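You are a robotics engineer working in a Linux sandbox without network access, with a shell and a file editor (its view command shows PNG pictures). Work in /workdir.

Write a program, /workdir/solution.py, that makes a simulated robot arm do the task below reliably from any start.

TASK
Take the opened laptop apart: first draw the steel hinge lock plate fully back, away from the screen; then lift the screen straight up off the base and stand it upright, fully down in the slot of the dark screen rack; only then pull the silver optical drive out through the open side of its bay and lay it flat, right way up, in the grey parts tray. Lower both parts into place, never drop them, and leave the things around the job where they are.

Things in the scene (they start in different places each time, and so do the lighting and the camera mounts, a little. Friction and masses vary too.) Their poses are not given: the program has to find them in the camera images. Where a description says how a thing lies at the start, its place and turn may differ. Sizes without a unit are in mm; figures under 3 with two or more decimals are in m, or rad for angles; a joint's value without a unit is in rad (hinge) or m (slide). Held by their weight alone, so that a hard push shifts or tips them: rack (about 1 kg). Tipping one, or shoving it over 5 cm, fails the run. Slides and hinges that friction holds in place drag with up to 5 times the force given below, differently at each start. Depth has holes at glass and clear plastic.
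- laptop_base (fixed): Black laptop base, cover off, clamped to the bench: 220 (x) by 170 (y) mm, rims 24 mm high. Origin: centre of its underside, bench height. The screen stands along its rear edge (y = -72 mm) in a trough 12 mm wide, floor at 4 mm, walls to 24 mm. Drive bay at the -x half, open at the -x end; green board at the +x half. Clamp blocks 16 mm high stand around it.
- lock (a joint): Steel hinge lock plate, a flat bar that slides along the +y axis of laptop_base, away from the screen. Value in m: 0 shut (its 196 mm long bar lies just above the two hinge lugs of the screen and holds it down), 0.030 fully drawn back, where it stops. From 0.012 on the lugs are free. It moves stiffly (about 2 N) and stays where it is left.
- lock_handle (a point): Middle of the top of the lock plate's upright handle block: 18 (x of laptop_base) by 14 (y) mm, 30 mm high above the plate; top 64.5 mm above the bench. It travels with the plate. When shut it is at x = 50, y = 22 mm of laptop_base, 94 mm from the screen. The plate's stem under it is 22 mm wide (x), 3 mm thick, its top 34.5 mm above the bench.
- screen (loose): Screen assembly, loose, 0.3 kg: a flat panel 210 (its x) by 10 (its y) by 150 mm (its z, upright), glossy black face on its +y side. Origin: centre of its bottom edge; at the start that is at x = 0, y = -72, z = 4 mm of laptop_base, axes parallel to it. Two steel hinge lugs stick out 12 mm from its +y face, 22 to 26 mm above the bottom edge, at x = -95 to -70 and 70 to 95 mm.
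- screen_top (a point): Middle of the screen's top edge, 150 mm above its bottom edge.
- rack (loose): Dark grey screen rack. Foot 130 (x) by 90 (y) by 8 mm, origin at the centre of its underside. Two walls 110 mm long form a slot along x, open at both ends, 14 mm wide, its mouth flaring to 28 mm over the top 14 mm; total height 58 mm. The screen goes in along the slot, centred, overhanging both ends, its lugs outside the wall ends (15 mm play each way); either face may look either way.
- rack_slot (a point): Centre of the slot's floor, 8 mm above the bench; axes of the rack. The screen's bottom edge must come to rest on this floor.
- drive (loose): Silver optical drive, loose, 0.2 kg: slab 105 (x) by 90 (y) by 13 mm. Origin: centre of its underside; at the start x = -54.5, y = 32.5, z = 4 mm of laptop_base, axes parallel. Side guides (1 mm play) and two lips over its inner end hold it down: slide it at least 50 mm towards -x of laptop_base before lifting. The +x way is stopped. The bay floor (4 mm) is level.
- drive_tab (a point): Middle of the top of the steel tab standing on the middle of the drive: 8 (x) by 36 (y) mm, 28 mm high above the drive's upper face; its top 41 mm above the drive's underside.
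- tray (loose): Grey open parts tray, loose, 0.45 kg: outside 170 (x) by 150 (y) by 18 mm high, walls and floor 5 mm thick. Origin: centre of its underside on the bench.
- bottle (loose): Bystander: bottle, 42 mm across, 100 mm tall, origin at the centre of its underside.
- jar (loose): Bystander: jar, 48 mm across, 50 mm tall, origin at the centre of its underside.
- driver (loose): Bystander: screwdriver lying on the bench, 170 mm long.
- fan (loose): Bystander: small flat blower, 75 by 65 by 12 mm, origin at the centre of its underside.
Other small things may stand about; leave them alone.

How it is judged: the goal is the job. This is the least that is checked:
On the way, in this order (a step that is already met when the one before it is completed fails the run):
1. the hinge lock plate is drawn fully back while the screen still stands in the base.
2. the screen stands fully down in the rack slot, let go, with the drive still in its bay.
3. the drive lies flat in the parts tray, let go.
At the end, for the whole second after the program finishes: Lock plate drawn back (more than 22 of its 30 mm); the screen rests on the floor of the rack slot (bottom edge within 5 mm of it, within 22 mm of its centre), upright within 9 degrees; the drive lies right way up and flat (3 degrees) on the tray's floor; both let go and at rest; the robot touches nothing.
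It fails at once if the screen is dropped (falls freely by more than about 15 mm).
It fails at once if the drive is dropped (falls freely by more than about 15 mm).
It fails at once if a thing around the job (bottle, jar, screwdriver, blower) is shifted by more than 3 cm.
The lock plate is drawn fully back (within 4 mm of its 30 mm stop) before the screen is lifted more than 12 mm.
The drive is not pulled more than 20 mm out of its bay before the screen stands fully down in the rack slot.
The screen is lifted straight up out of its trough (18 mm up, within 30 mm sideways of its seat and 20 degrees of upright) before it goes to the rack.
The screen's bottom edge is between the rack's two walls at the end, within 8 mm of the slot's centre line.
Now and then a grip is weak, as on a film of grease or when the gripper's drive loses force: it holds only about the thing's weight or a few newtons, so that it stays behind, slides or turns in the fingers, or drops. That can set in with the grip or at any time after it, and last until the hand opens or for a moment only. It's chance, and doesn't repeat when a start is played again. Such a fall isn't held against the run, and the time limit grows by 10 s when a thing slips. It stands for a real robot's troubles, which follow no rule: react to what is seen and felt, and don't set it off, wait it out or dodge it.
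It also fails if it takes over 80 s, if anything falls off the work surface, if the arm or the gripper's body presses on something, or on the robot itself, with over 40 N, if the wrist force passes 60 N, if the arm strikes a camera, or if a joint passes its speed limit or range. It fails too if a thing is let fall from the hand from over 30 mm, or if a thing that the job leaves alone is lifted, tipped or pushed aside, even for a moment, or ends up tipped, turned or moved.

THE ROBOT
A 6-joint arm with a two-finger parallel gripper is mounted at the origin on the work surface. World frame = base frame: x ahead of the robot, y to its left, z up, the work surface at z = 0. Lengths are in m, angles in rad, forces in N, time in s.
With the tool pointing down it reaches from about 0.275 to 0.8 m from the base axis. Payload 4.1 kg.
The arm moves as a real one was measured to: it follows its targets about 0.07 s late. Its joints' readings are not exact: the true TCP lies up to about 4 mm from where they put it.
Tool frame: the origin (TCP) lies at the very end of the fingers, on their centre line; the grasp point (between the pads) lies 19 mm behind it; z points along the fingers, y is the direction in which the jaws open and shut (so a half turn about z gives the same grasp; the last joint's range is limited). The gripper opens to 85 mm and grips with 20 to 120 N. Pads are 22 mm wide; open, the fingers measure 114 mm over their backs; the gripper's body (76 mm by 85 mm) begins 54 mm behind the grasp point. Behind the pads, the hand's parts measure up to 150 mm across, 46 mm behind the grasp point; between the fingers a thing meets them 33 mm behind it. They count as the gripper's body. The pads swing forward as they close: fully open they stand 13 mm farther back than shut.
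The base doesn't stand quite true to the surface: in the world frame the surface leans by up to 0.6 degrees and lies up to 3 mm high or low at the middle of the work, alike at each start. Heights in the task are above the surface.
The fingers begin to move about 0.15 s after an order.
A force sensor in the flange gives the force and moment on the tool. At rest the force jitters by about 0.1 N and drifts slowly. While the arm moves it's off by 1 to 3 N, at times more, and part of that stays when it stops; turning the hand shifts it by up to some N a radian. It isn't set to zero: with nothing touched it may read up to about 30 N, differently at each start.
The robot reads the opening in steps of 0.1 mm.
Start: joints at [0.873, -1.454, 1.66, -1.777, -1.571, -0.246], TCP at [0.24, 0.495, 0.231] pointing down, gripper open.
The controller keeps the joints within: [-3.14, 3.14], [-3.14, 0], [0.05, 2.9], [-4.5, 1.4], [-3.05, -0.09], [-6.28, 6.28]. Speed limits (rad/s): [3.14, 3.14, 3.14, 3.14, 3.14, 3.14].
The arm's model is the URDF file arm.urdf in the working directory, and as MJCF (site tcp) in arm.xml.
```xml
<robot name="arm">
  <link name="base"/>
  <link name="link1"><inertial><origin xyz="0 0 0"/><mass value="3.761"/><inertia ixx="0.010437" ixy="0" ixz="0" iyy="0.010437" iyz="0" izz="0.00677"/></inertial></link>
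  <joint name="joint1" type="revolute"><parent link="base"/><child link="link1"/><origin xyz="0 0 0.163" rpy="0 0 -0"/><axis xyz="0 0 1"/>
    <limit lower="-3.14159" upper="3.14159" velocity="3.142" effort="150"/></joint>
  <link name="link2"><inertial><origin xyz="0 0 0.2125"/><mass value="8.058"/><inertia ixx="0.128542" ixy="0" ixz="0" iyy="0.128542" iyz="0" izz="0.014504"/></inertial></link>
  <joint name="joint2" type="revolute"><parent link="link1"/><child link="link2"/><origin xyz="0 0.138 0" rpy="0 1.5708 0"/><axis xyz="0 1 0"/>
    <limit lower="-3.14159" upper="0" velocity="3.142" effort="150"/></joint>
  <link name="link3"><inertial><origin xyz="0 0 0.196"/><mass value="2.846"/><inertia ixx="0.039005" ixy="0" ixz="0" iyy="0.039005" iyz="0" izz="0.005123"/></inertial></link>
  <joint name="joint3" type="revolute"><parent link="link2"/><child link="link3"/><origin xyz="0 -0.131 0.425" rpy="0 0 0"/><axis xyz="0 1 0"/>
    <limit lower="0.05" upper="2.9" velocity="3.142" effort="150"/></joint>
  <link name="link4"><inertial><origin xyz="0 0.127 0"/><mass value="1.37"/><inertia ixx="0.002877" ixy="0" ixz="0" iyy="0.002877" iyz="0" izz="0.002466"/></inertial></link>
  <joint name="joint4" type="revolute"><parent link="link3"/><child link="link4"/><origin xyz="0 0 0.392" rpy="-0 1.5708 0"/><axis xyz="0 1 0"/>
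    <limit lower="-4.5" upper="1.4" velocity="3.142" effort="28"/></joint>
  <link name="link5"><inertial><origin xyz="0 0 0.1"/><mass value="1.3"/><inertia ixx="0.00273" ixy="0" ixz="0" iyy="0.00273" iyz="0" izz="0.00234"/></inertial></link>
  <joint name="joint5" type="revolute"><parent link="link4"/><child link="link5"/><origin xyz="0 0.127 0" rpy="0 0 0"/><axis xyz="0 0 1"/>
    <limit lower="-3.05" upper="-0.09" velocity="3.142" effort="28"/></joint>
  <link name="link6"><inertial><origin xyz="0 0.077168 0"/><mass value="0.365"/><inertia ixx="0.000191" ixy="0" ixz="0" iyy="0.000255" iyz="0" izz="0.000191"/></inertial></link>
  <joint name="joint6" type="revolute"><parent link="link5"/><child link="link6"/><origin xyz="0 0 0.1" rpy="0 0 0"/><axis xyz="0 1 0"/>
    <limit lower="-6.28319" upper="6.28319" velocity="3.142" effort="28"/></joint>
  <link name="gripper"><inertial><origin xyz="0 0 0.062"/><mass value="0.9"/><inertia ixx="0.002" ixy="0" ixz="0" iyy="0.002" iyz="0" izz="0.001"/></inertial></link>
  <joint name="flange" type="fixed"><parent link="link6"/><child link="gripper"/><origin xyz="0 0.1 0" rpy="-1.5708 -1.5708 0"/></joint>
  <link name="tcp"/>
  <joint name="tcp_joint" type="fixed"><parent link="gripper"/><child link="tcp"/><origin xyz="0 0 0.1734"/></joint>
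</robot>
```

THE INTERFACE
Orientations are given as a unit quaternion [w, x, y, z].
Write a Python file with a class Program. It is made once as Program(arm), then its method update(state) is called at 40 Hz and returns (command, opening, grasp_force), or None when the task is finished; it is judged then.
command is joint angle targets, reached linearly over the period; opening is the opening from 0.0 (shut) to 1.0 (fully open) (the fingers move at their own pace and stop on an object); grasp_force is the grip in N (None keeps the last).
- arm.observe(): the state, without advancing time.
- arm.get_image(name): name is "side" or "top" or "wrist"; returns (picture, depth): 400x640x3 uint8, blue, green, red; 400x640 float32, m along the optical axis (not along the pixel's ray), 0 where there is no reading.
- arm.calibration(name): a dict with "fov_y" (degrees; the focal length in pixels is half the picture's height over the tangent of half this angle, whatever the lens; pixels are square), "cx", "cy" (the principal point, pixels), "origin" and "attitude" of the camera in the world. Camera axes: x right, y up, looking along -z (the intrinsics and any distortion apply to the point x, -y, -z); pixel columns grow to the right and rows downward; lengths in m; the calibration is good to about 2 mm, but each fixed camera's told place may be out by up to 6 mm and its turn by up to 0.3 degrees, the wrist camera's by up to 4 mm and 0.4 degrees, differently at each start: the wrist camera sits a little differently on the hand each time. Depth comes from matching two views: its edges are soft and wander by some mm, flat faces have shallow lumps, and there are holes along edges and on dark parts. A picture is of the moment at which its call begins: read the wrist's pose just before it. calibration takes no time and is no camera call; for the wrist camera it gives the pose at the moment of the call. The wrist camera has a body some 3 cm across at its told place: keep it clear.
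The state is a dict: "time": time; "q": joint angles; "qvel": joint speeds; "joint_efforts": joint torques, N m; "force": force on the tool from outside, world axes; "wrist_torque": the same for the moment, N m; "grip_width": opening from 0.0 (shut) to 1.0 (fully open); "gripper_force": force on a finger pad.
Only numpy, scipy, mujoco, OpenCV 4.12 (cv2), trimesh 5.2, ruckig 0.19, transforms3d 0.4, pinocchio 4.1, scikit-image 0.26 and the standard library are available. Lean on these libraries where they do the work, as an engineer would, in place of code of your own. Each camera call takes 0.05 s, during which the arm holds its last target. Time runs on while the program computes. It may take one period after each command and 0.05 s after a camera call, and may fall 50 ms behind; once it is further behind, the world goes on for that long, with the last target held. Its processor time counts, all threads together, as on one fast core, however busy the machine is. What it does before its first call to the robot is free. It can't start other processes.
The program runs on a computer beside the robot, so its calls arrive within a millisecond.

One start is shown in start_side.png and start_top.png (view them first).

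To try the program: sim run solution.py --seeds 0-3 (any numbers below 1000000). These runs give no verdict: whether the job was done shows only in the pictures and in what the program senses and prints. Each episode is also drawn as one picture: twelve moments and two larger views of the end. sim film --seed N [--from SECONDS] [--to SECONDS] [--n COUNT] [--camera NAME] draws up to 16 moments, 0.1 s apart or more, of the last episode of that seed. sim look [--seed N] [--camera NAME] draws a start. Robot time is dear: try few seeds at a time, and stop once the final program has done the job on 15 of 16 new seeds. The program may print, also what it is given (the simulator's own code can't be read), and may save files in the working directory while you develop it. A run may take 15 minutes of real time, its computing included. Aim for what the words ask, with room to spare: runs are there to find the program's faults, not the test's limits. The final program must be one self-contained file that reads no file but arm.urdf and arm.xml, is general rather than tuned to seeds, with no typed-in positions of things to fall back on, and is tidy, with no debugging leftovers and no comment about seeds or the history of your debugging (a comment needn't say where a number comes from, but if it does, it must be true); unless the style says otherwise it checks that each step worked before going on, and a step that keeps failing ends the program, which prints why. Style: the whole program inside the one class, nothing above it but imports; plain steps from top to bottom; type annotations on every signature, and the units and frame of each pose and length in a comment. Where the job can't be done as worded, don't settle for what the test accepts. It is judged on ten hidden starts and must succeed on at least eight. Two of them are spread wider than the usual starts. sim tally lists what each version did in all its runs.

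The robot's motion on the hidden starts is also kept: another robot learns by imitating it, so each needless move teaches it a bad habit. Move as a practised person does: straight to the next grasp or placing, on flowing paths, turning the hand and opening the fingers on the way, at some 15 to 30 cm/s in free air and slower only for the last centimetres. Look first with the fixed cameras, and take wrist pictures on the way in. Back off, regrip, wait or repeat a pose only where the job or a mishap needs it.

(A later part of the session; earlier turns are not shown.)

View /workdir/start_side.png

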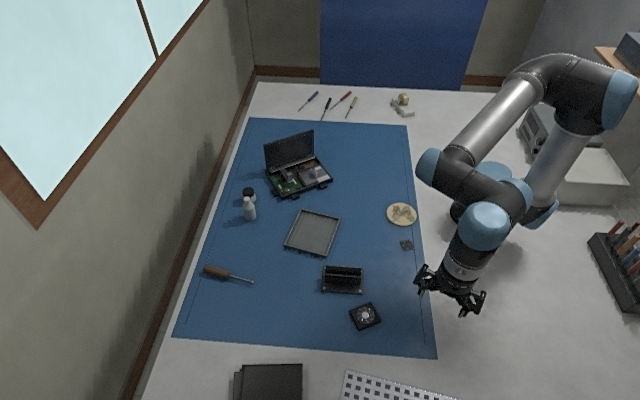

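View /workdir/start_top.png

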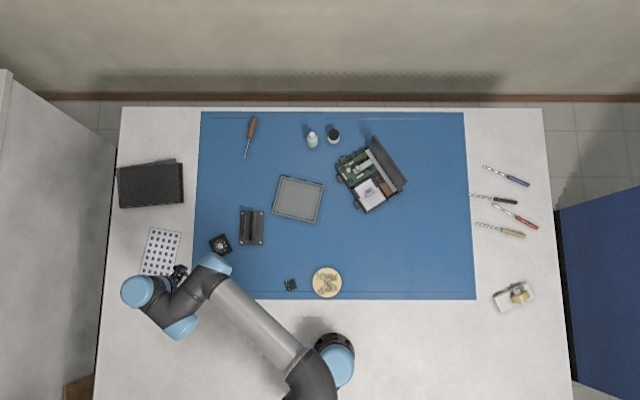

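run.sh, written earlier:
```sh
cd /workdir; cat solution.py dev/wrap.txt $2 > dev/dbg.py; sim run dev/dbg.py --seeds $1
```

```bash
cd /workdir; cp solution.py dev/v1_solution.py; cat > solution.py <<'E'
from collections.abc import Callable, Iterator, Sequence
from typing import Any, NamedTuple

import cv2
import mujoco
import numpy as np
import ruckig
from scipy import fft, ndimage, stats
from scipy.spatial.transform import Rotation


class Program:
    """Draws the hinge lock, stands the screen in the rack and lays the drive in the tray.

    Units are m, rad, N and s unless a comment says mm. A pose is a 4x4 matrix in the world
    frame unless a comment names another. The hand frame is the tool frame turned half round
    about x: origin at the TCP, x towards the wrist camera, y across the jaws, z up the fingers.
    A goal is a hand pose in the world, written as [x, y, z, yaw, pitch, roll].
    The drive's frame is turned a quarter from the task's, so that its x runs along the tab.
    The steps are generators that yield once per control period.
    """

    class Mishap(Exception):
        """A step went wrong in a way that another try may mend."""

    class Part(NamedTuple):
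        """A thing to carry; lengths in m, in the thing's own frame."""

        thickness: float  # between the pads
        grip: float  # TCP above the underside
        top: float  # upper face above the underside
        half_x: float
        half_y: float

    SCREEN = Part(thickness=0.010, grip=0.112, top=0.150, half_x=0.105, half_y=0.017)
    DRIVE = Part(thickness=0.008, grip=0.018, top=0.013, half_x=0.045, half_y=0.053)

    PERIOD = 0.025  # s
    TRIES = 4
    JAW_SPAN = 0.085  # m between the pads, fully open
    JAW_READY = 0.038  # m between the pads on the way to a grasp
    SQUEEZE, HARD_SQUEEZE = 40.0, 120.0  # N
    BUMP = 28.0  # N at the wrist that no step should meet
    CRUISE = 0.26  # m/s
    CELL = 0.008  # m, side of a cell of the bench map
    GRID = (128, 224)  # cells along world x and y
    CORNER = (-0.08, -0.896)  # m, world x and y of the map's first corner

    def __init__(self, arm: Any) -> None:
        self.arm = arm
        self.model = mujoco.MjModel.from_xml_path("arm.xml")
        self.data = mujoco.MjData(self.model)
        self.random = np.random.default_rng(0)

        # Faces that the wrist depth is fitted to: mm, each in its thing's frame (pads: hand frame).
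        box = self.box
        self.pad_faces = np.vstack([box(-11, 11, 42.5, 49, 13, 50), box(-11, 11, -49, -42.5, 13, 50)])
        self.screen_faces = box(-105, 105, -5, 5, 0, 150)
        self.slab_faces = box(-45, 45, -52.5, 52.5, 0, 13)[5:]
        self.laptop_faces = np.vstack([box(-105, 105, -77, -67, 4, 154),  # screen
                                       box(41, 59, 15, 29, 34.5, 64.5),  # lock handle
                                       box(-58.5, -50.5, 14.5, 50.5, 17, 45)])  # drive tab
        flares = np.array([[[-55, 7, 44], [110, 0, 0], [0, 7, 14]],
                           [[55, -7, 44], [-110, 0, 0], [0, -7, 14]]]) / 1000
        self.rack_faces = np.vstack([flares, box(-55, 55, 7, 17, 8, 44)[:4], box(-55, 55, -17, -7, 8, 44)[:4],
                                     box(-55, 55, 14, 18, 44, 57)[[0, 1, 3, 5]],
                                     box(-55, 55, -18, -14, 44, 57)[[0, 1, 2, 5]]])
        self.tray_faces = np.vstack([box(-85, 85, 70, 75, 0, 18), box(-85, 85, -75, -70, 0, 18),
                                     box(80, 85, -75, 75, 0, 18), box(-85, -80, -75, 75, 0, 18)])

        # The things as the fixed cameras see them: (x0, x1, y0, y1, mean height), mm, own frame.
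        self.templates = {
            "laptop": self.template([(-110, 110, -85, 85, 14), (-105, 105, -80, -64, 80),
                                     (-98, 98, -64, -46, 34), (39, 61, -46, 32, 36)], 2 * np.pi),
            "tray": self.template([(-85, 85, -75, 75, 6)], np.pi),
            "rack": self.template([(-65, 65, -45, 45, 8), (-55, 55, -18, 18, 40)], np.pi)}
        self.cells = (np.moveaxis(np.indices(self.GRID), 0, -1) + 0.5) * self.CELL + self.CORNER  # world x, y
        self.heights = np.zeros(self.GRID)  # obstacles, m above the bench
        self.plane = np.zeros(3)  # the bench in the world: z = plane @ [x, y, 1]
        self.mount = np.eye(4)  # correction of the wrist camera's told pose, hand frame

        self.strokes: list[np.ndarray] = []  # per stroke and period: the way still to go, as a goal difference
        self.give = np.zeros((3, 3))  # projects onto the world directions in which the hand yields to force
        self.forces: list[np.ndarray] = []  # latest wrist readings, world axes
        self.jaws, self.squeeze = self.JAW_SPAN, self.SQUEEZE
        self.part: Program.Part | None = None  # what is being carried
        self.grip = np.eye(4)  # hand pose in the carried part's frame
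        self.steps = self.job()

    def update(self, state: dict[str, Any]) -> tuple[np.ndarray, float, float] | None:
        self.state = state
        self.hand = self.hand_pose(state["q"])
        self.forces = self.forces[-5:] + [np.array(state["force"])]
        try:
            next(self.steps)
            self.advance()
        except StopIteration:
            print("Done: lock drawn, screen in the rack, drive in the tray.")
            return None
        except RuntimeError as reason:
            print(f"Stopped: {reason}.")
            return None
        return self.joints, self.jaws / self.JAW_SPAN, self.squeeze

    # The job. Each step ends by setting off for the next and checks its own result on the way.

    def job(self) -> Iterator[None]:
        self.joints = np.array(self.state["q"])
        self.goal = np.r_[self.hand[:3, 3], Rotation.from_matrix(self.hand[:3, :3]).as_euler("ZYX")]
        self.tare()
        self.calibrate_mount()
        self.survey()
        yield from self.persist("drawing the lock", self.draw_lock)
        yield from self.persist("racking the screen", self.move_screen)
        yield from self.persist("taking out the drive", self.move_drive)

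    def persist(self, name: str, step: Callable[[bool], Iterator[None]]) -> Iterator[None]:
        """Runs a step, which is told whether it is a repeat, until it works or the tries run out."""
        for attempt in range(self.TRIES):
            try:
                yield from step(attempt > 0)
                return
            except self.Mishap as mishap:
                print(f"Mishap in {name}: {mishap}.")
            yield from self.recover()
        raise RuntimeError(f"{name} failed {self.TRIES} times")

    def draw_lock(self, again: bool) -> Iterator[None]:
        # Head for a point over the handle (laptop frame), the camera facing away from the robot.
        outward = np.arctan2(self.laptop[1, 3], self.laptop[0, 3])
        self.set_off(self.aim(self.laptop @ self.pose(0.050, 0.022), self.pose(z=0.17), near=outward))
        yield from self.until(lambda: self.way_left() < 0.07 and self.height() > self.goal[2] - 0.01)
        points = self.look()
        self.laptop = self.locate("laptop", points, self.laptop_faces, self.laptop, (0.038, 0.16), 0.12)
        self.mark_laptop(with_screen=True)

        # Close on the handle 1 mm towards its free side, and draw it until the stop is felt.
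        travel = self.lock_travel(points)
        self.come_down(self.aim(self.laptop @ self.pose(0.050, 0.023 + travel), self.pose(z=0.043)))
        yield from self.grasp(0.014)
        back = self.laptop[:3, 1]
        self.give = np.eye(3) - np.outer(back, back)
        self.steer(self.moved(back * max(0.026 - travel, 0.0)), 0.07)
        yield from self.press(back, 0.008, 16.0)
        yield from self.release()

        # On the way to the screen, see that the lock is fully back.
        self.screen = self.laptop @ self.pose(0.0, -0.072, 0.004)
        self.set_off(self.aim(self.screen, self.pose(z=0.175)))
        yield from self.until(lambda: self.way_left() < 0.09)
        points = self.look()
        travel = self.lock_travel(points)
        if travel < 0.027:
            raise self.Mishap(f"the lock is back only {travel * 1000:.0f} mm")
        self.screen = self.locate("screen", points, self.screen_faces, self.screen, (0.07, 0.16), 0.08,
                                  lift=0.004, free=(1, 5))

    def move_screen(self, again: bool) -> Iterator[None]:
        if again and self.part is None:
            yield from self.find_screen()
        if not self.screen_is_racked() or self.part is not None:
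            yield from self.carry_screen(again)
            yield from self.rack_screen()

        # On the way to the drive, see that the screen stands fully down in the slot.
        self.mark(self.screen, (-0.105, 0.105, -0.008, 0.008), 0.158)
        self.drive = self.laptop @ self.pose(-0.0545, 0.0325, 0.004, np.pi / 2)
        self.set_off(self.aim_clear(self.drive, self.DRIVE, np.pi) + [0, 0, 0.1, 0, 0, 0])
        yield from self.until(lambda: self.height() > self.screen[2, 3] + 0.15)
        self.screen = self.locate("screen", self.look(), self.screen_faces, self.screen, (0.07, 0.22), 0.06,
                                  lift=0.008, free=(1, 2, 4, 5))
        if not self.screen_is_racked():
            raise self.Mishap("the screen is not fully down in the slot")

    def carry_screen(self, again: bool) -> Iterator[None]:
        """Lifts the screen straight up and brings it near the rack, which is then located closely."""
        beside_rack = self.pose(-0.04, 0.10, 0.2) if again else self.pose(z=0.2)  # rack frame
        goal = self.aim(self.on_bench(self.rack), beside_rack)
        if self.part is None:
            self.come_down(self.aim(self.screen, self.pose(z=self.SCREEN.grip)))
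            yield from self.grasp(self.SCREEN.thickness)
            self.mark(self.screen, (-0.125, 0.125, -0.025, 0.025), 0.058 if again else 0.035)
            self.mark_laptop(with_screen=False)
            yield from self.lift_away(self.SCREEN, goal)
        else:
            self.check_grip(self.look())
            self.set_off(goal)
        yield from self.until(lambda: self.way_left() < (0.005 if again else 0.12)
                              and self.height() > self.goal[2] - 0.02)
        points = self.look()
        self.steer(self.moved([0.0, 0.0, max(self.check_grip(points), 0.0)]))
        self.rack = self.locate("rack", points, self.rack_faces, self.rack, (0.012, 0.065), 0.085,
                                starts=(-0.014, 0.0, 0.014))

    def rack_screen(self) -> Iterator[None]:
        """Lowers the screen into the slot, minding how it hangs until shortly before the floor."""
        seat = self.rack @ self.pose(z=0.008)
        above_seat = seat @ self.pose(z=0.005)
        self.come_down(self.aim(above_seat, self.grip), 0.13)
        yield from self.until(lambda: self.height() < self.goal[2] + 0.06)
        self.tare()
        self.give = np.outer(seat[:3, 1], seat[:3, 1])
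        yield from self.until(lambda: self.height() < self.goal[2] + 0.035 or self.force()[2] > 10.0)
        if self.force()[2] < 10.0 and self.check_grip(self.look()):
            self.steer(self.aim(above_seat, self.grip))
        yield from self.set_down(seat)
        self.screen = seat

    def move_drive(self, again: bool) -> Iterator[None]:
        if self.part is None:
            if again:
                self.set_off(self.aim(self.on_bench(self.drive), self.pose(-0.05, 0.0, 0.22)))
            yield from self.until(lambda: not self.strokes if again else self.way_left() < 0.04)
            self.drive = self.find_drive(self.look())
            if self.drive_is_in_tray():
                return
            yield from self.pull_drive()
        else:
            self.check_grip(self.look())
            self.set_off(self.over_tray())
        yield from self.lay_drive()

        # Draw clear and see that the drive lies flat in the tray.
        self.steer(self.moved([0.0, 0.0, 0.08]), 0.2)
        yield from self.until(lambda: not self.strokes)
        self.drive = self.find_drive(self.look())
        if not self.drive_is_in_tray():
            raise self.Mishap("the drive does not lie flat in the tray")

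    def pull_drive(self) -> Iterator[None]:
        """Grips the tab, slides the drive out from under its lips and lifts it towards the tray."""
        x, y, z = self.into(self.laptop, self.drive[:3, 3])
        in_bay = x > -0.110 and abs(y - 0.0325) < 0.008 and z < 0.010
        if in_bay:
            self.drive = self.laptop @ self.pose(x - 0.001, y, 0.004, np.pi / 2)
        self.come_down(self.aim(self.drive, self.pose(z=self.DRIVE.grip)))
        yield from self.grasp(self.DRIVE.thickness)
        if in_bay:
            out = -self.laptop[:3, 0]
            self.give = np.eye(3) - np.outer(out, out)
            self.steer(self.moved(out * (x + 0.117)), 0.11)
            yield from self.until(lambda: np.linalg.norm(self.goal[:3] - self.planned(0)[:3]) < 0.002)
        yield from self.lift_away(self.DRIVE, self.over_tray())

    def over_tray(self) -> np.ndarray:
        """The goal 7 cm above the drive's place in the tray."""
        seat = self.on_bench(self.tray, 0.005)
        return self.aim_clear(seat, self.DRIVE, np.pi / 2) + [0, 0, 0.07, 0, 0, 0]

    def lay_drive(self) -> Iterator[None]:
        """Lowers the drive into the tray, which is located closely on the way down."""
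        yield from self.until(lambda: self.way_left() < 0.12 and self.height() > self.goal[2] - 0.02)
        self.tray = self.on_bench(self.tray)
        self.come_down(self.aim(self.tray @ self.pose(z=0.035), self.grip, np.pi / 2), 0.18)
        yield from self.until(lambda: self.way_left() < 0.015 and self.height() < self.goal[2] + 0.055)
        points = self.look()
        self.check_grip(points)
        self.tray = self.locate("tray", points, self.tray_faces, self.tray, (0.009, 0.025), 0.11)
        seat = self.tray @ self.pose(z=0.005)
        goal = self.aim(seat @ self.pose(z=0.005), self.grip, np.pi / 2)
        self.steer(np.r_[goal[:2], self.goal[2], goal[3:]])
        yield from self.until(lambda: self.planned(0)[2] < self.goal[2] + 0.015)
        self.steer(goal, 0.07, 0.5)
        self.tare()
        yield from self.set_down(seat)

    def screen_is_racked(self) -> bool:
        # The rack's frame: middle of the bottom edge against the slot's floor, and the lean.
        screen = np.linalg.inv(self.rack) @ self.screen
        offset = np.abs(screen[:3, 3] - [0.0, 0.0, 0.008])
        return bool(np.all(offset < [0.018, 0.006, 0.004]) and screen[2, 2] > np.cos(0.12))

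    def drive_is_in_tray(self) -> bool:
        # The tray's frame: on the floor, between the walls, and level.
        drive = np.linalg.inv(self.tray) @ self.drive
        offset = np.abs(drive[:3, 3] - [0.0, 0.0, 0.005])
        return bool(np.all(offset < [0.038, 0.028, 0.003]) and drive[2, 2] > np.cos(0.04))

    # Handling

    def grasp(self, thickness: float) -> Iterator[None]:
        """Closes the jaws as the hand arrives; checks the gap (m) and the force between the pads."""
        self.jaws = self.JAW_READY
        yield from self.until(lambda: self.height() < self.goal[2] + 0.012)
        self.jaws = 0.0
        yield from self.until(lambda: not self.strokes)
        self.tare()
        self.give = np.outer(self.hand[:3, 1], self.hand[:3, 1])
        yield from self.until(self.grip_is_firm, 0.8)
        if abs(self.gap() - thickness) > 0.003:
            raise self.Mishap(f"the jaws closed to {self.gap() * 1000:.0f} mm")
        if not self.grip_is_firm():
            raise self.Mishap("the grip is weak")

    def release(self) -> Iterator[None]:
        gap = self.gap()
        self.jaws, self.squeeze, self.part = self.JAW_READY, self.SQUEEZE, None
        self.give = np.zeros((3, 3))
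        yield from self.until(lambda: self.gap() > min(gap + 0.005, self.JAW_READY - 0.002), 1.0)

    def lift_away(self, part: Part, goal: np.ndarray) -> Iterator[None]:
        """Sets off with the gripped part, and puts it back if it is seen not to come along."""
        self.part, self.grip = part, self.pose(z=part.grip)
        home = self.goal.copy()
        self.set_off(goal)
        yield from self.until(lambda: self.height() > home[2] + 0.010)
        if self.check_grip(self.look()) > 0.004 or not self.grip_is_firm():
            self.brake()
            yield from self.until(lambda: not self.strokes)
            slide = self.check_grip(self.look())
            self.steer(np.r_[home[:2], min(home[2] + slide + 0.004, self.goal[2]), home[3:]], 0.06)
            yield from self.press(np.array([0.0, 0.0, -1.0]), 0.007, 7.0)
            yield from self.release()
            raise self.Mishap("the part slipped as it was lifted")
        yield from self.until(lambda: self.height() > home[2] + 0.025)
        self.give = np.zeros((3, 3))

    def set_down(self, seat: np.ndarray) -> Iterator[None]:
        """Ends the descent by touch and lets go, if the part's underside is then at the seat's height."""
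        yield from self.press(-seat[:3, 2], 0.010, 5.0)
        underside = lambda: self.into(seat, (self.hand @ np.linalg.inv(self.grip))[:3, 3])[2]
        if underside() > 0.0035:
            self.check_grip(self.look())
            if underside() > 0.0035:
                raise self.Mishap(f"the part met something {underside() * 1000:.0f} mm above its place")
        yield from self.release()

    def press(self, direction: np.ndarray, distance: float, limit: float) -> Iterator[None]:
        """Runs out the present move, then creeps on (world direction, m) until it meets the limit (N)."""
        yield from self.until(lambda: (self.goal[:3] - self.planned(0)[:3]) @ direction < 0.002
                              or -self.force() @ direction > limit + 4.0)
        if -self.force() @ direction < limit + 4.0:
            self.steer(self.moved(direction * distance), 0.014)
            yield from self.until(lambda: -self.force() @ direction > limit or not self.strokes)
        self.halt()

    def recover(self) -> Iterator[None]:
        """Comes to rest after a mishap; opens the jaws unless they carry a part, and eases upwards."""
        self.brake()
        self.give = np.zeros((3, 3))
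        if self.part is None:
            self.jaws, self.squeeze = self.JAW_READY, self.SQUEEZE
        while self.strokes or abs(self.gap() - self.JAW_READY) > 0.01 and self.part is None:
            yield
        self.steer(self.moved([0.0, 0.0, 0.01]), 0.1)
        for _ in range(8):
            yield
        self.tare()

    def until(self, done: Callable[[], bool], patience: float = 8.0) -> Iterator[None]:
        """Lets the motion run until done, or for the patience (s), feeling for bumps and slips."""
        deadline = self.state["time"] + patience
        while not done() and self.state["time"] < deadline:
            yield
            if np.linalg.norm(self.force()) > self.BUMP:
                self.halt()
                raise self.Mishap("the hand bumped into something")
            if self.part is None:
                continue
            where = self.hand @ np.linalg.inv(self.grip)
            self.screen, self.drive = (where, None) if self.part is self.SCREEN else (self.screen, where)
            if self.gap() < self.part.thickness - 0.004:
                self.part = None
                raise self.Mishap("the part slipped out of the fingers")
            if not self.grip_is_firm():
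                self.squeeze = self.HARD_SQUEEZE

    def gap(self) -> float:
        """Distance between the pads, m."""
        return self.state["grip_width"] * self.JAW_SPAN

    def grip_is_firm(self) -> bool:
        return self.state["gripper_force"] > 0.75 * self.SQUEEZE

    def tare(self) -> None:
        self.zero = np.median(self.forces, axis=0)

    def force(self) -> np.ndarray:
        """Force on the hand since the last tare, N, world axes."""
        return self.state["force"] - self.zero

    # Motion: the path is a sum of overlapping jerk-limited strokes, so corners and corrections flow.

    def aim(self, thing: np.ndarray, grip: np.ndarray, symmetry: float = np.pi,
            near: float | None = None) -> np.ndarray:
        """The goal for a hand pose given in a thing's frame, in the equivalent turn nearest a yaw."""
        near = self.goal[3] if near is None else near
        pose = thing @ self.pose(yaw=symmetry * round((near - self.yaw_of(thing)) / symmetry)) @ grip
        yaw, pitch, roll = Rotation.from_matrix(pose[:3, :3]).as_euler("ZYX")
        return np.r_[pose[:3, 3], near + (yaw - near + np.pi) % (2 * np.pi) - np.pi, pitch, roll]

    def aim_clear(self, thing: np.ndarray, part: Part, symmetry: float) -> np.ndarray:
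        """The goal that holds the part at a pose with the least turn that keeps the hand off tall things."""
        goals = np.array([self.aim(thing, self.pose(z=part.grip), symmetry, self.goal[3] + turn)
                          for turn in (-symmetry, 0.0, symmetry)])
        blocked = self.safe_height(goals) > goals[:, 2] + 0.06
        return goals[np.argmin(np.abs(goals[:, 3] - self.goal[3]) + 10 * blocked)]

    def moved(self, offset: Sequence[float] | np.ndarray) -> np.ndarray:
        """The present goal shifted by a world offset."""
        return self.goal + np.r_[offset, 0.0, 0.0, 0.0]

    def set_off(self, goal: np.ndarray) -> None:
        """Travels to the goal, or higher if obstacles ask for it, leaving sideways as early as is safe."""
        start, across = self.goal.copy(), (goal - self.goal) * [1, 1, 0, 1, 1, 1]
        progress = self.profile(across, self.CRUISE, 0.7)
        safe = self.safe_height(start + np.outer(progress, across))
        height, delay = max(safe.max() + 0.003, goal[2]), 0
        if height > start[2]:
            self.steer(self.moved([0.0, 0.0, height - start[2]]), 0.19)
            safe[progress * self.length(across) < 0.001] = -np.inf
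            while np.any(self.planned(np.arange(len(safe)) + delay)[:, 2] < safe):
                delay += 1
        self.steer(np.r_[goal[:2], height, goal[3:]], self.CRUISE, 0.7, delay)

    def come_down(self, goal: np.ndarray, speed: float = 0.19) -> None:
        """Bends the travel onto the goal and starts the descent as early as is safe."""
        self.steer(np.r_[goal[:2], self.goal[2], goal[3:]])
        ticks = np.arange(max(map(len, self.strokes)))
        path = self.planned(ticks)
        safe = np.minimum(self.safe_height(path), path[:, 2]) - 0.004
        safe[self.length((path - goal) * [1, 1, 0, 1, 1, 1]) < 0.002] = -np.inf
        drop, delay = (goal - self.goal)[2] * self.profile(goal - self.goal, speed, 0.5), 0
        while np.any(path[:, 2] + drop[np.clip(ticks - delay, 0, len(drop) - 1)] < safe):
            delay += 1
        self.steer(goal, speed, 0.5, delay)

    def safe_height(self, goals: np.ndarray) -> np.ndarray:
        """For each goal, the lowest world z of the TCP that keeps hand and load well above the obstacles."""
        # Fingers, knuckles, camera and load as (x0, x1, y0, y1, lowest z), hand frame.
        blocks = [(-0.012, 0.012, -0.035, 0.035, 0.0), (-0.04, 0.04, -0.068, 0.068, 0.04),
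                  (0.04, 0.09, -0.03, 0.03, 0.125)]
        if self.part is not None:
            x, y = self.part.half_x, self.part.half_y
            blocks.append((-x, x, -y, y, -self.grip[2, 3] - x * abs(self.grip[2, 0])))
        near = (self.cells > goals[:, :2].min(0) - 0.14) & (self.cells < goals[:, :2].max(0) + 0.14)
        raised = near.all(axis=-1) & (self.heights > 0.015)
        offset = (self.cells[raised] @ [1, 1j] - goals[:, :2] @ [[1], [1j]]) * np.exp(-1j * goals[:, 3:4])
        safe, aside, above = np.zeros(len(goals)), 0.018, 0.025
        for x0, x1, y0, y1, lowest in blocks:
            under = ((offset.real > x0 - aside) & (offset.real < x1 + aside)
                     & (offset.imag > y0 - aside) & (offset.imag < y1 + aside))
            safe = np.maximum(safe, (under * self.heights[raised]).max(axis=1, initial=0.015) + above - lowest)
        return safe + goals[:, :2] @ self.plane[:2] + self.plane[2]

    def steer(self, goal: np.ndarray, speed: float = CRUISE, acceleration: float = 0.8, delay: int = 0) -> None:
        """Adds a stroke (m/s, m/s^2) from the present goal to a new one, starting after some periods."""
        step = goal - self.goal
        self.strokes.append(np.outer(np.r_[np.ones(delay), 1 - self.profile(step, speed, acceleration)], step))
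        self.goal = goal.copy()

    def profile(self, step: np.ndarray, speed: float, acceleration: float) -> np.ndarray:
        """A stroke's progress from 0 to 1, period by period."""
        length = max(self.length(step), 1e-6)
        wish, path = ruckig.InputParameter(1), ruckig.Trajectory(1)
        wish.current_position, wish.target_position = [0.0], [length]
        wish.max_velocity, wish.max_acceleration, wish.max_jerk = [speed], [acceleration], [6.0]
        ruckig.Ruckig(1).calculate(wish, path)
        times = np.minimum(np.arange(0.0, path.duration + self.PERIOD, self.PERIOD), path.duration)
        return np.array([path.at_time(time)[0][0] for time in times]) / length

    @staticmethod
    def length(step: np.ndarray) -> np.ndarray:
        """Size of goal differences in m, a turn counting as its arc at 0.2 m."""
        return np.maximum(np.linalg.norm(step[..., :3], axis=-1), 0.2 * np.linalg.norm(step[..., 3:], axis=-1))

    def planned(self, ticks: int | np.ndarray) -> np.ndarray:
        """Where the strokes put the hand so many periods from now, in the form of a goal."""
        to_go = sum(stroke[np.minimum(ticks, len(stroke) - 1)] for stroke in self.strokes)
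        return np.broadcast_to(self.goal - to_go, np.shape(ticks) + (6,)).copy()

    def brake(self) -> None:
        """Gives up the strokes and slows evenly to rest."""
        here, pace = self.planned(0), self.planned(1) - self.planned(0)
        periods = int(self.length(pace) / (1.2 * self.PERIOD ** 2)) + 1
        self.strokes = [np.outer(np.arange(periods, -1, -1) ** 2 / (2 * periods), pace)]
        self.goal = here + self.strokes[0][0]

    def halt(self) -> None:
        """Gives up the strokes and holds the place that the arm has really reached."""
        self.goal = np.r_[self.hand[:3, 3], self.planned(0)[3:]]
        self.strokes = []

    def height(self) -> float:
        """World z of the TCP."""
        return float(self.hand[2, 3])

    def way_left(self) -> float:
        """Level distance from the TCP to the goal."""
        return float(np.linalg.norm(self.goal[:2] - self.hand[:2, 3]))

    def advance(self) -> None:
        """Moves one period along the strokes, yields to side forces over 3 N, and solves for the joints."""
        push = self.give @ self.force()
        size = np.linalg.norm(push)
        if size > 3.0:
            self.goal[:3] += push / size * min(0.0004 * (size - 3.0), 0.008) * self.PERIOD
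        self.strokes = [stroke[1:] for stroke in self.strokes if len(stroke) > 1]
        target = self.planned(0)
        attitude = Rotation.from_euler("ZYX", target[3:]).as_matrix()
        joints, jacobian = self.joints, np.zeros((6, 6))
        for _ in range(3):
            hand = self.hand_pose(joints)
            mujoco.mj_comPos(self.model, self.data)
            mujoco.mj_jacSite(self.model, self.data, jacobian[:3], jacobian[3:], 0)
            turn = Rotation.from_matrix(attitude @ hand[:3, :3].T).as_rotvec()
            joints = joints + np.linalg.solve(jacobian, np.r_[target[:3] - hand[:3, 3], turn])
        if np.any(joints < self.model.jnt_range[:, 0]) or np.any(joints > self.model.jnt_range[:, 1]):
            raise RuntimeError("the path leaves the arm's reach")
        rate = np.abs(joints - self.joints).max() / self.PERIOD
        self.joints = self.joints + (joints - self.joints) * min(1.0, 2.6 / max(rate, 1e-9))

    def hand_pose(self, joints: np.ndarray) -> np.ndarray:
        self.data.qpos[:] = joints
        mujoco.mj_kinematics(self.model, self.data)
        pose = self.pose(*self.data.site_xpos[0])
        pose[:3, :3] = self.data.site_xmat[0].reshape(3, 3) * [1, -1, -1]
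        return pose

    # The fixed cameras: rough poses, and a map of what stands on the bench.

    def survey(self) -> None:
        count, foreign, level = np.zeros((3, *self.GRID))
        for name in ("top", "side"):
            lens = self.arm.calibration(name)
            picture, depth = self.arm.get_image(name)
            points, pixels = self.cloud(lens, depth, 1)
            cell = np.floor((points[:, :2] - self.CORNER) / self.CELL).astype(int)
            keep = np.all((cell >= 0) & (cell < self.GRID), axis=1) & (points[:, 2] > -0.03) & (points[:, 2] < 0.19)
            points, cell = points[keep], np.ravel_multi_index(cell[keep].T, self.GRID)
            ahead = (points[:, 0] > np.abs(points[:, 1])) & (np.hypot(points[:, 0], points[:, 1]) < 0.8)
            plane = self.bench_plane(points[ahead], (0.015, 0.010, 0.008))
            height = points[:, 2] - points[:, :2] @ plane[:2] - plane[2]

            # Things stand out from the mat by their hue and by their height, counted in 5 cm.
            hue = picture[pixels][keep].astype(np.float32)
            hue /= hue.sum(axis=1, keepdims=True) + 1
            mat = np.median(hue[ahead][::10], axis=0)
            odd = np.clip(2 * np.linalg.norm(hue - mat, axis=1) / np.linalg.norm(mat - 1 / 3) - 0.6, 0, 1)
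            for total, value in ((count, None), (foreign, odd), (level, np.minimum(height, 0.08) / 0.05)):
                total += np.bincount(cell, value, total.size).reshape(self.GRID)
            np.maximum.at(self.heights.reshape(-1), cell, height)
        self.heights = ndimage.rank_filter(self.heights, -3, size=3)

        # Mean squared difference to each template, at every cell and yaw within reach.
        seen, foreign, level = count > 0, foreign / np.maximum(count, 1), level / np.maximum(count, 1)
        spectra = fft.rfft2(np.float32([foreign ** 2 + level ** 2 + 0.7 * ~seen, foreign, level, seen]))
        radius = np.linalg.norm(self.cells, axis=-1)
        room = (radius > 0.28) & (radius < 0.85) & (self.cells[..., 0] > 0.1)
        found = {}
        for name, (yaws, template) in self.templates.items():
            cost = np.where(room, fft.irfft2(np.einsum("ycij,cij->yij", template, spectra)), np.inf)
            turn, row, column = np.unravel_index(cost.argmin(), cost.shape)
            if cost.min() > 0.3:
                raise RuntimeError(f"the fixed cameras do not show the {name}")
            found[name] = self.pose(*self.cells[row, column], yaw=yaws[turn])
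            room &= np.linalg.norm(self.cells - self.cells[row, column], axis=-1) > 0.11
        self.laptop, self.tray, self.rack = found["laptop"], found["tray"], found["rack"]
        self.mark(self.tray, (-0.085, 0.085, -0.075, 0.075), 0.018)
        self.mark(self.rack, (-0.055, 0.055, -0.02, 0.02), 0.058)

    def template(self, blocks: list[tuple[int, ...]], span: float) -> tuple[np.ndarray, np.ndarray]:
        """Yaws over a span, and for each the kernels' spectra that compare the map with the blocks (mm)."""
        yaws = np.arange(0.0, span - 1e-6, np.pi / 24)
        x, y = np.meshgrid(*(fft.fftfreq(n, 1 / n) * self.CELL * 1000 for n in self.GRID), indexing="ij")
        spectra = []
        for yaw in yaws:
            local, level = (x + 1j * y) * np.exp(-1j * yaw), np.zeros(self.GRID)
            for x0, x1, y0, y1, height in blocks:
                level[(local.real > x0) & (local.real < x1) & (local.imag > y0) & (local.imag < y1)] = height / 50
            window = (np.abs(local.real) < blocks[0][1] + 18) & (np.abs(local.imag) < blocks[0][3] + 18)
            kernels = np.array([np.ones(self.GRID), -2.0 * (level > 0), -2 * level, (level > 0) + level ** 2])
            spectra.append(fft.rfft2(np.float32(kernels * window / window.sum())).conj())
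        return yaws, np.array(spectra)

    def mark(self, thing: np.ndarray, area: tuple[float, ...], height: float) -> None:
        """Enters an area (x0, x1, y0, y1 in the thing's frame) in the obstacle map at a height above the bench."""
        local = (self.cells - thing[:2, 3]) @ thing[:2, :2]
        self.heights[np.all((local > area[::2]) & (local < area[1::2]), axis=-1)] = height

    def mark_laptop(self, with_screen: bool) -> None:
        self.mark(self.laptop, (-0.125, 0.125, -0.115, 0.1), 0.016)  # clamps
        self.mark(self.laptop, (-0.11, 0.11, -0.085, 0.085), 0.035)  # rims and lock plate
        self.mark(self.laptop, (-0.062, -0.047, 0.012, 0.053), 0.045)  # drive tab
        self.mark(self.laptop, (0.038, 0.062, 0.012, 0.062), 0.065)  # lock handle
        if with_screen:
            self.mark(self.laptop, (-0.105, 0.105, -0.078, -0.066), 0.154)

    # The wrist camera: exact poses.

    def look(self) -> np.ndarray:
        """World points from the wrist camera; notes the hand's pose and the camera's place for them."""
        self.seen_from = self.hand_pose(self.arm.observe()["q"])
        lens = self.arm.calibration("wrist")
        points, _ = self.cloud(lens, self.arm.get_image("wrist")[1], 2)
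        correction = self.seen_from @ self.mount @ np.linalg.inv(self.seen_from)
        self.eye = self.at(correction, lens["origin"])
        return self.at(correction, points)

    def calibrate_mount(self) -> None:
        """Finds how the wrist camera really sits from where it sees the open pads."""
        points = self.look()
        pads = np.all(np.abs(self.into(self.seen_from, points) - [0, 0, 0.032]) < [0.018, 0.05, 0.012], axis=1)
        seen, span = self.fit(points[pads], self.pad_faces, self.seen_from, (0, 1, 5), 0.006)
        if span < 0.08:
            raise RuntimeError("the wrist camera does not show both pads")
        self.mount = np.linalg.inv(seen) @ self.seen_from

    def locate(self, name: str, points: np.ndarray, faces: np.ndarray, guess: np.ndarray,
               band: tuple[float, float], span: float, lift: float = 0.0,
               free: tuple[int, ...] = (0, 1, 5), starts: tuple[float, ...] = (0.0,)) -> np.ndarray:
        """Refines the pose of a thing that stands some lift above the bench.

        Uses the points in a band of heights above the bench, tries several starts along the
        thing's y, and wants the fitting points to stretch over at least the span.
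        """
        points, height = self.above_bench(points, guess)
        points = points[(height > band[0]) & (height < band[1])]
        guess = self.on_bench(guess, lift)
        fits = [self.fit(points, faces, guess @ self.pose(y=y), free, 0.03) for y in starts]
        pose, seen = max(fits, key=lambda fit: np.sum(self.misfit(points[::3], faces, fit[0])[1] < 0.002))
        if seen < span:
            raise self.Mishap(f"the {name} is not seen well enough")
        return pose

    def lock_travel(self, points: np.ndarray) -> float:
        """How far the lock is drawn back, from the top of its handle in the laptop's frame."""
        local = self.into(self.laptop, points)
        top = local[np.all(np.abs(local - [0.050, 0.037, 0.0645]) < [0.02, 0.035, 0.005], axis=1)]
        if len(top) < 10:
            raise self.Mishap("the lock's handle is not seen")
        return float(np.percentile(top[:, 1], [5, 95]).mean() - 0.022)

    def check_grip(self, points: np.ndarray) -> float:
        """Updates the grip from the carried part's upper face; returns how far the part has sunk in it."""
        part = self.part
        x, y, z = self.into(self.seen_from, points).T
        nominal = part.top - part.grip  # hand frame z of that face
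        strip = (x > 0.024) & (x < part.half_x - 0.004) & (np.abs(y) < 0.0035) & (np.abs(z - nominal + 0.01) < 0.04)
        if strip.sum() < 15:
            return float(self.grip[2, 3] - part.grip)
        chosen = self.random.permutation(np.flatnonzero(strip))[:120]
        slope, level = stats.siegelslopes(z[chosen], x[chosen])
        tilt = np.arctan(slope) if abs(slope) > 0.03 else 0.0
        slide = nominal - level * np.cos(tilt) if abs(nominal - level) > 0.003 else 0.0
        self.grip = self.pose(z=part.grip + slide)
        self.grip[:3, :3] = Rotation.from_euler("y", tilt).as_matrix()
        return float(slide)

    def find_screen(self) -> Iterator[None]:
        """Looks from above and beside for the screen, near where it was last known."""
        self.set_off(self.aim(self.on_bench(self.screen), self.pose(-0.03, 0.04, 0.23)))
        yield from self.until(lambda: not self.strokes)
        points, height = self.above_bench(self.look(), self.screen)
        guess = self.on_bench(self.screen)
        near = np.all(np.abs(self.into(guess, points)[:, :2]) < [0.10, 0.07], axis=1)
        upper = points[near & (height > 0.11) & (height < 0.22)]
        if len(upper) < 50:
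            raise RuntimeError("the screen has fallen over, and lying flat it is too wide for the gripper")
        upper = self.into(guess, upper)
        top = np.percentile(upper[:, 2], 95)
        guess = guess @ self.pose(0.0, np.median(upper[:, 1]), top - self.SCREEN.top)
        screen, span = self.fit(points[height > 0.07], self.screen_faces, guess, (0, 1, 2, 3, 4, 5), 0.03)
        if span < 0.08 or screen[2, 2] < np.cos(0.5):
            raise self.Mishap("the screen is not found standing")
        self.screen = screen

    def find_drive(self, points: np.ndarray) -> np.ndarray:
        """The drive's pose from its tab, a narrow ridge on a flat slab, near where it was last known."""
        points, height = self.above_bench(points, self.drive)
        below = (height < 0.13) & (points[:, 2] < self.seen_from[2, 3] - 0.01)
        points, height = points[below], height[below]
        cell = tuple(((points[:, :2] - points[:, :2].min(axis=0)) / 0.004).astype(int).T)  # 4 mm cells
        relief = np.zeros(np.max(cell, axis=1) + 1)
        np.maximum.at(relief, cell, height)
        labels, count = ndimage.label(ndimage.white_tophat(relief, size=6) > 0.019, np.ones((3, 3)))
        ridges = [points[labels[cell] == label] for label in range(1, count + 1)]
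        for ridge in sorted(ridges, key=lambda ridge: np.linalg.norm(ridge[0, :2] - self.drive[:2, 3])):
            top = ridge[ridge[:, 2] > np.percentile(ridge[:, 2], 90) - 0.008]
            centre, sides, degrees = cv2.minAreaRect(np.float32(top[:, :2] * 1000))  # mm, world
            if not (26 < max(sides) < 44 and min(sides) < 14):
                continue
            tab = np.r_[np.array(centre) / 1000, np.median(top[:, 2])]
            guess = self.pose(*tab, np.radians(degrees + 90 * (sides[1] > sides[0]))) @ self.pose(z=-0.041)
            drive, span = self.fit(points, self.slab_faces, guess, (2, 3, 4), 0.012)
            if span > 0.07:
                return drive @ self.pose(*self.into(drive, tab)[:2])
        raise self.Mishap("the drive is not seen lying right way up")

    def fit(self, points: np.ndarray, faces: np.ndarray, pose: np.ndarray, free: tuple[int, ...],
            reach: float) -> tuple[np.ndarray, float]:
        """Robust ICP of a thing's faces to the world points within reach of it.

        free picks among shifts along and turns about the thing's x, y, z (0 to 5). Returns the
        pose and the level stretch of the points that fit, which is 0 if too few do.
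        """
        corners, local = np.vstack([faces[:, 0], faces.sum(axis=1)]), self.into(pose, points)
        inside = np.all((local > corners.min(axis=0) - reach) & (local < corners.max(axis=0) + reach), axis=1)
        points = self.random.permutation(points[inside])[:1500]
        if len(points) < 30:
            return pose, 0.0
        for scale in np.geomspace(reach / 2, 0.001, 30):
            sample = points[:400] if scale > 0.0015 else points
            away, distance = self.misfit(sample, faces, pose)
            slope = np.c_[away, np.cross(self.into(pose, sample), away) / 0.05][:, free]
            weighted = slope.T / (1 + (distance / scale) ** 2) ** 2
            step = np.zeros(6)
            step[list(free)] = np.linalg.solve(weighted @ slope + 0.5 * np.eye(len(free)), weighted @ distance)
            move = self.pose(*step[:3])
            move[:3, :3] = Rotation.from_rotvec(step[3:] / 0.05).as_matrix()
            pose = pose @ move
        fitting = self.into(pose, points[distance < 0.002])
        return pose, float(np.ptp(fitting[:, :2], axis=0).max()) if len(fitting) > 0.4 * len(points) else 0.0

    def misfit(self, points: np.ndarray, faces: np.ndarray, pose: np.ndarray) -> tuple[np.ndarray, np.ndarray]:
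        """Direction (thing's frame) and distance of each world point from the nearest face the camera can see."""
        normals = np.cross(faces[:, 1], faces[:, 2])
        facing = np.sum(normals * (self.into(pose, self.eye) - faces[:, 0]), axis=1) > 0
        axes = np.concatenate([faces[:, 1:], normals[:, None]], axis=1)[facing]
        sizes = np.linalg.norm(axes, axis=2)
        axes = axes / sizes[..., None]
        gaps = (self.into(pose, points) @ axes.reshape(-1, 3).T).reshape(len(points), len(axes), 3)
        gaps -= np.einsum("fij,fj->fi", axes, faces[facing, 0])
        gaps -= np.clip(gaps, 0, sizes * [1, 1, 0])
        nearest = np.einsum("nfi,nfi->nf", gaps, gaps).argmin(axis=1)
        gap = np.einsum("ni,nij->nj", gaps[np.arange(len(points)), nearest], axes[nearest])
        distance = np.linalg.norm(gap, axis=1) + 1e-9
        return gap / distance[:, None], distance

    def above_bench(self, points: np.ndarray, thing: np.ndarray) -> tuple[np.ndarray, np.ndarray]:
        """Measures the bench around a thing; returns the world points there and their heights above it."""
        points = points[np.linalg.norm(points[:, :2] - thing[:2, 3], axis=1) < 0.25]
        if np.sum(np.abs(points[:, 2]) < 0.02) < 300:
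            raise self.Mishap("the bench is out of sight")
        self.plane = self.bench_plane(points, (0.004, 0.002, 0.0015))
        return points, points[:, 2] - points[:, :2] @ self.plane[:2] - self.plane[2]

    def on_bench(self, thing: np.ndarray, lift: float = 0.0) -> np.ndarray:
        """The pose with a thing's place and yaw that stands square on the bench, some lift above it."""
        pose = self.pose(*thing[:2, 3], self.plane @ [*thing[:2, 3], 1.0] + lift, self.yaw_of(thing))
        pose[:3, :3] = Rotation.from_rotvec([self.plane[1], -self.plane[0], 0.0]).as_matrix() @ pose[:3, :3]
        return pose

    # Geometry

    @staticmethod
    def cloud(lens: dict[str, Any], depth: np.ndarray, stride: int) -> tuple[np.ndarray, tuple[np.ndarray, ...]]:
        """World points of a depth picture, without the smear along its edges, and their pixels."""
        focal = depth.shape[0] / 2 / np.tan(np.radians(lens["fov_y"]) / 2)
        spread = cv2.dilate(depth, None) - cv2.erode(np.where(depth > 0, depth, np.float32(np.inf)), None)
        row, column = stride * np.array(np.nonzero(((depth > 0) & (spread < 12 * depth / focal))[::stride, ::stride]))
        z = depth[row, column]
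        local = np.c_[(column - lens["cx"]) / focal * z, (lens["cy"] - row) / focal * z, -z]
        attitude = Rotation.from_quat(lens["attitude"], scalar_first=True).as_matrix()
        return local @ attitude.T + lens["origin"], (row, column)

    @staticmethod
    def bench_plane(points: np.ndarray, tolerances: tuple[float, ...]) -> np.ndarray:
        """Fits z = plane @ [x, y, 1] to the low world points, within ever tighter tolerances."""
        points = points[np.abs(points[:, 2]) < 0.025]
        points = points[::max(1, len(points) // 3000)]
        terms, plane = np.c_[points[:, :2], np.ones(len(points))], np.array([0, 0, np.percentile(points[:, 2], 30)])
        for tolerance in tolerances:
            flat = np.abs(points[:, 2] - terms @ plane) < tolerance
            plane = np.linalg.lstsq(terms[flat], points[flat, 2], rcond=None)[0]
        return plane

    @staticmethod
    def box(x0: float, x1: float, y0: float, y1: float, z0: float, z1: float) -> np.ndarray:
        """The -x, +x, -y, +y, -z, +z faces of a box given in mm, each as a corner and two edges in m."""
        corner, edges = np.array([x0, y0, z0]) / 1000, np.diag([x1 - x0, y1 - y0, z1 - z0]) / 1000
        rolled = (np.roll(edges, -axis, axis=0) for axis in range(3))
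        return np.array([face for a, b, c in rolled for face in ((corner, c, b), (corner + a, b, c))])

    @staticmethod
    def pose(x: float = 0.0, y: float = 0.0, z: float = 0.0, yaw: float = 0.0) -> np.ndarray:
        cos, sin = np.cos(yaw), np.sin(yaw)
        return np.array([[cos, -sin, 0, x], [sin, cos, 0, y], [0, 0, 1, z], [0, 0, 0, 1]])

    @staticmethod
    def yaw_of(pose: np.ndarray) -> float:
        return float(np.arctan2(pose[1, 0], pose[0, 0]))

    @staticmethod
    def at(pose: np.ndarray, points: np.ndarray) -> np.ndarray:
        """Points given in a pose's frame, in the world."""
        return points @ pose[:3, :3].T + pose[:3, 3]

    @staticmethod
    def into(pose: np.ndarray, points: np.ndarray) -> np.ndarray:
        """World points in a pose's frame."""
        return (points - pose[:3, 3]) @ pose[:3, :3]
E
cat > dev/wrap.txt <<'E'

import pickle as _pk
np.set_printoptions(precision=1,suppress=True,linewidth=200)
class _Arm:
    def __init__(s,a,D): s.a=a; s.D=D
    def observe(s): return s.a.observe()
    def calibration(s,n): return s.a.calibration(n)
    def get_image(s,n):
        st=s.a.observe(); c=s.a.calibration(n); r=s.a.get_image(n)
        if n=='wrist': s.D['w'].append((c,)+tuple(r)+(st,))
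        else: s.D.setdefault(n,(c,)+tuple(r))
        return r
_P=Program
def _d(m): return '%s %s'%(m[:3,3]*1e3,Rotation.from_matrix(m[:3,:3]).as_euler('ZYX',degrees=True))
class Program(_P):
    def __init__(s,arm):
        s.D={'w':[],'log':[]}; s.N=[]; super().__init__(_Arm(arm,s.D))
    def note(s,*a): s.N.append('%.1f '%s.state['time']+' '.join(map(str,a)))
    def fit(s,*a):
        r=super().fit(*a); s.span=r[1]; return r
    def locate(s,name,p,f,g,*a,**k):
        r=super().locate(name,p,f,g,*a,**k); s.note(name,_d(np.linalg.inv(s.on_bench(g,k.get('lift',0)))@r),'span %d'%(s.span*1e3)); return r
    def lock_travel(s,p):
        r=super().lock_travel(p); s.note('travel %.1f'%(r*1e3)); return r
    def check_grip(s,p):
        r=super().check_grip(p)
        if r or s.grip[2,0]: s.note('SLIDE',_d(s.grip))
        return r
    def find_drive(s,p):
        r=super().find_drive(p); s.note('drive',_d(np.linalg.inv(s.tray if np.linalg.norm((s.tray-r)[:2,3])<.12 else s.laptop)@r),'span %d'%(s.span*1e3)); return r
    def halt(s):
        s.note('halt left',(s.goal[:3]-s.hand[:3,3])*1e3,'F',s.force()); super().halt()
    def recover(s):
        s.note('RECOVER'); return super().recover()
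    def tamper(s,st): return st
    def meddle(s,r): return r
    def update(s,st):
        raw=st; st=s.tamper(dict(st))
        try: r=super().update(st)
        except Exception:
            import traceback; print(traceback.format_exc()); r=None
        if r: r=s.meddle(r)
        s.D['log'].append(dict(raw,tcp=s.hand[:3,3].copy(),cmd=s.planned(0),op=s.jaws,zero=s.zero,sq=s.squeeze))
        if r is None or st['time']>78:
            L=s.D['log']
            fn='/workdir/data/r_%d.pkl'%int(abs(s.D['top'][0]['origin'][0]*1e7)%1e6); _pk.dump(s.D,open(fn,'wb'))
            print(' | '.join(s.N)); print(fn,'weak',[round(x['time'],2) for a,x in zip(L[:-20],L[20:]) if a['op']==0 and x['op']==0 and x['gripper_force']<30][::4]); return None
        return r
E
bash dev/run.sh 10-13 | grep -v -E "printed|drawn,"
```

```text
seed 10: ran (21.47 s, 0.05 s of it while the program computed)
  peaks (forces smoothed over 0.04 s; joint_speed as a share of its limit): {'wrist_N': 16.68, 'joint_speed': 0.55}
    3.3 laptop [ 4.5 -0.5  0. ] [4.3 0.  0. ] span 191 | 3.3 travel 0.3 | 5.5 halt left [2.4 5.1 0. ] F [ -9.3 -14.5   0.9] | 6.6 travel 28.0 | 6.6 screen [ 0.  -0.2  0. ] [-0.2  0.   0. ] span 197 | 9.2 rack [-0.8 -7.4 -0. ] [-2.3  0.   0. ] span 0 | 10.1 SLIDE [  0.    0.  115.2] [0. 0. 0.] | 11.0 halt left [ 0.1 -0.  -3.3] F [-1.1 -0.3  8.3] | 11.7 screen [-0.   1.2 -0.9] [ 0.  -0.1 -0. ] span 159 | 12.6 drive [-52.9  32.8   3.5] [90.9  0.   0.4] span 105 | 17.9 tray [ 2.9 -7.   0. ] [0.4 0.  0. ] span 167 | 19.1 halt left [-0.  -0.  -5.2] F [-3.7 -1.1 12.1] | 20.1 drive [-1.4  0.1  4.5] [-1.5 -0.2  0.2] span 106
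    /workdir/data/r_736903.pkl weak []
seed 11: ran (22.65 s, 0.05 s of it while the program computed)
  peaks (forces smoothed over 0.04 s; joint_speed as a share of its limit): {'wrist_N': 16.34, 'joint_speed': 0.47}
    3.5 laptop [ 2.4 -2.6  0. ] [-3.7  0.   0. ] span 176 | 3.5 travel 1.3 | 5.8 halt left [ 0.7  4.1 -0.3] F [ -0.2 -17.4  -3.9] | 6.9 travel 28.4 | 6.9 screen [-0. -0.  0.] [0.1 0.  0. ] span 197 | 10.1 rack [ 5.3 -2.8  0. ] [ 1.2  0.  -0. ] span 109 | 11.7 halt left [ 0.1 -0.1 -5.8] F [-0.  -0.9  6.8] | 12.3 screen [-0.   0.4 -0.5] [ 0. -0. -0.] span 158 | 13.8 drive [-52.9  35.8   3.4] [90.7 -0.2 -0.2] span 108 | 19.2 tray [5.1 3.6 0. ] [-1.5  0.   0. ] span 168 | 20.3 halt left [-0.1 -0.  -5.3] F [-3.2 -0.4 17.3] | 21.3 drive [ 1.5 -2.4  4.6] [89.2  0.   0.2] span 105
    /workdir/data/r_437780.pkl weak []
seed 12: ran (22.4 s)
  peaks (forces smoothed over 0.04 s; joint_speed as a share of its limit): {'wrist_N': 15.75, 'joint_speed': 0.41}
    3.0 laptop [-8.5  0.  -0. ] [5.5 0.  0. ] span 174 | 3.0 travel 0.7 | 5.3 halt left [ 0.1  4.7 -0.1] F [  2.1 -16.5  -3.9] | 6.4 travel 29.7 | 6.4 screen [ 0.   0.1 -0. ] [-0.1  0.   0. ] span 206 | 10.3 rack [ 1.1 -0.2 -0. ] [6.3 0.  0. ] span 110 | 11.9 halt left [ 0.1  0.  -4.6] F [-0.5 -0.9  6.3] | 12.6 screen [ 0.  -0.9 -0.2] [-0.1 -0.  -0. ] span 164 | 14.8 drive [-54.7  33.4   3.5] [88.4  0.1  0.5] span 106 | 19.1 tray [-1.9  3.7  0. ] [-0.5  0.   0. ] span 154 | 20.0 halt left [ 0.  -0.  -5.1] F [-1.6 -1.   5.2] | 21.1 drive [0.2 0.6 4.4] [-0.7 -0.2  0.2] span 106
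    /workdir/data/r_552344.pkl weak []
seed 13: ran (21.87 s)
  peaks (forces smoothed over 0.04 s; joint_speed as a share of its limit): {'wrist_N': 15.92, 'joint_speed': 0.2}
    3.1 laptop [-3.  -0.2  0. ] [6.8 0.  0. ] span 189 | 3.1 travel 0.2 | 5.3 halt left [ 0.   4.2 -0.2] F [  1.  -16.9  -3.2] | 6.5 travel 28.4 | 6.5 screen [-0.  -0.2  0. ] [0.2 0.  0. ] span 203 | 10.2 rack [-1.6  6.6  0. ] [4.4 0.  0. ] span 109 | 11.7 halt left [ 0.2 -0.  -5.6] F [-4.2 -1.6 12.6] | 12.4 screen [ 0.   0.2 -0.7] [0. 0. 0.] span 161 | 14.4 drive [-55.7  33.7   3.7] [88.9 -0.1  0.6] span 107 | 18.5 tray [1.6 4.6 0. ] [-3.7  0.   0. ] span 167 | 19.5 halt left [-0.1 -0.  -5. ] F [-5.6 -0.6 20.2] | 20.5 drive [-2.1  1.1  4.5] [ 2.5 -0.1  0.2] span 106
    /workdir/data/r_718586.pkl weak []
4 run
```

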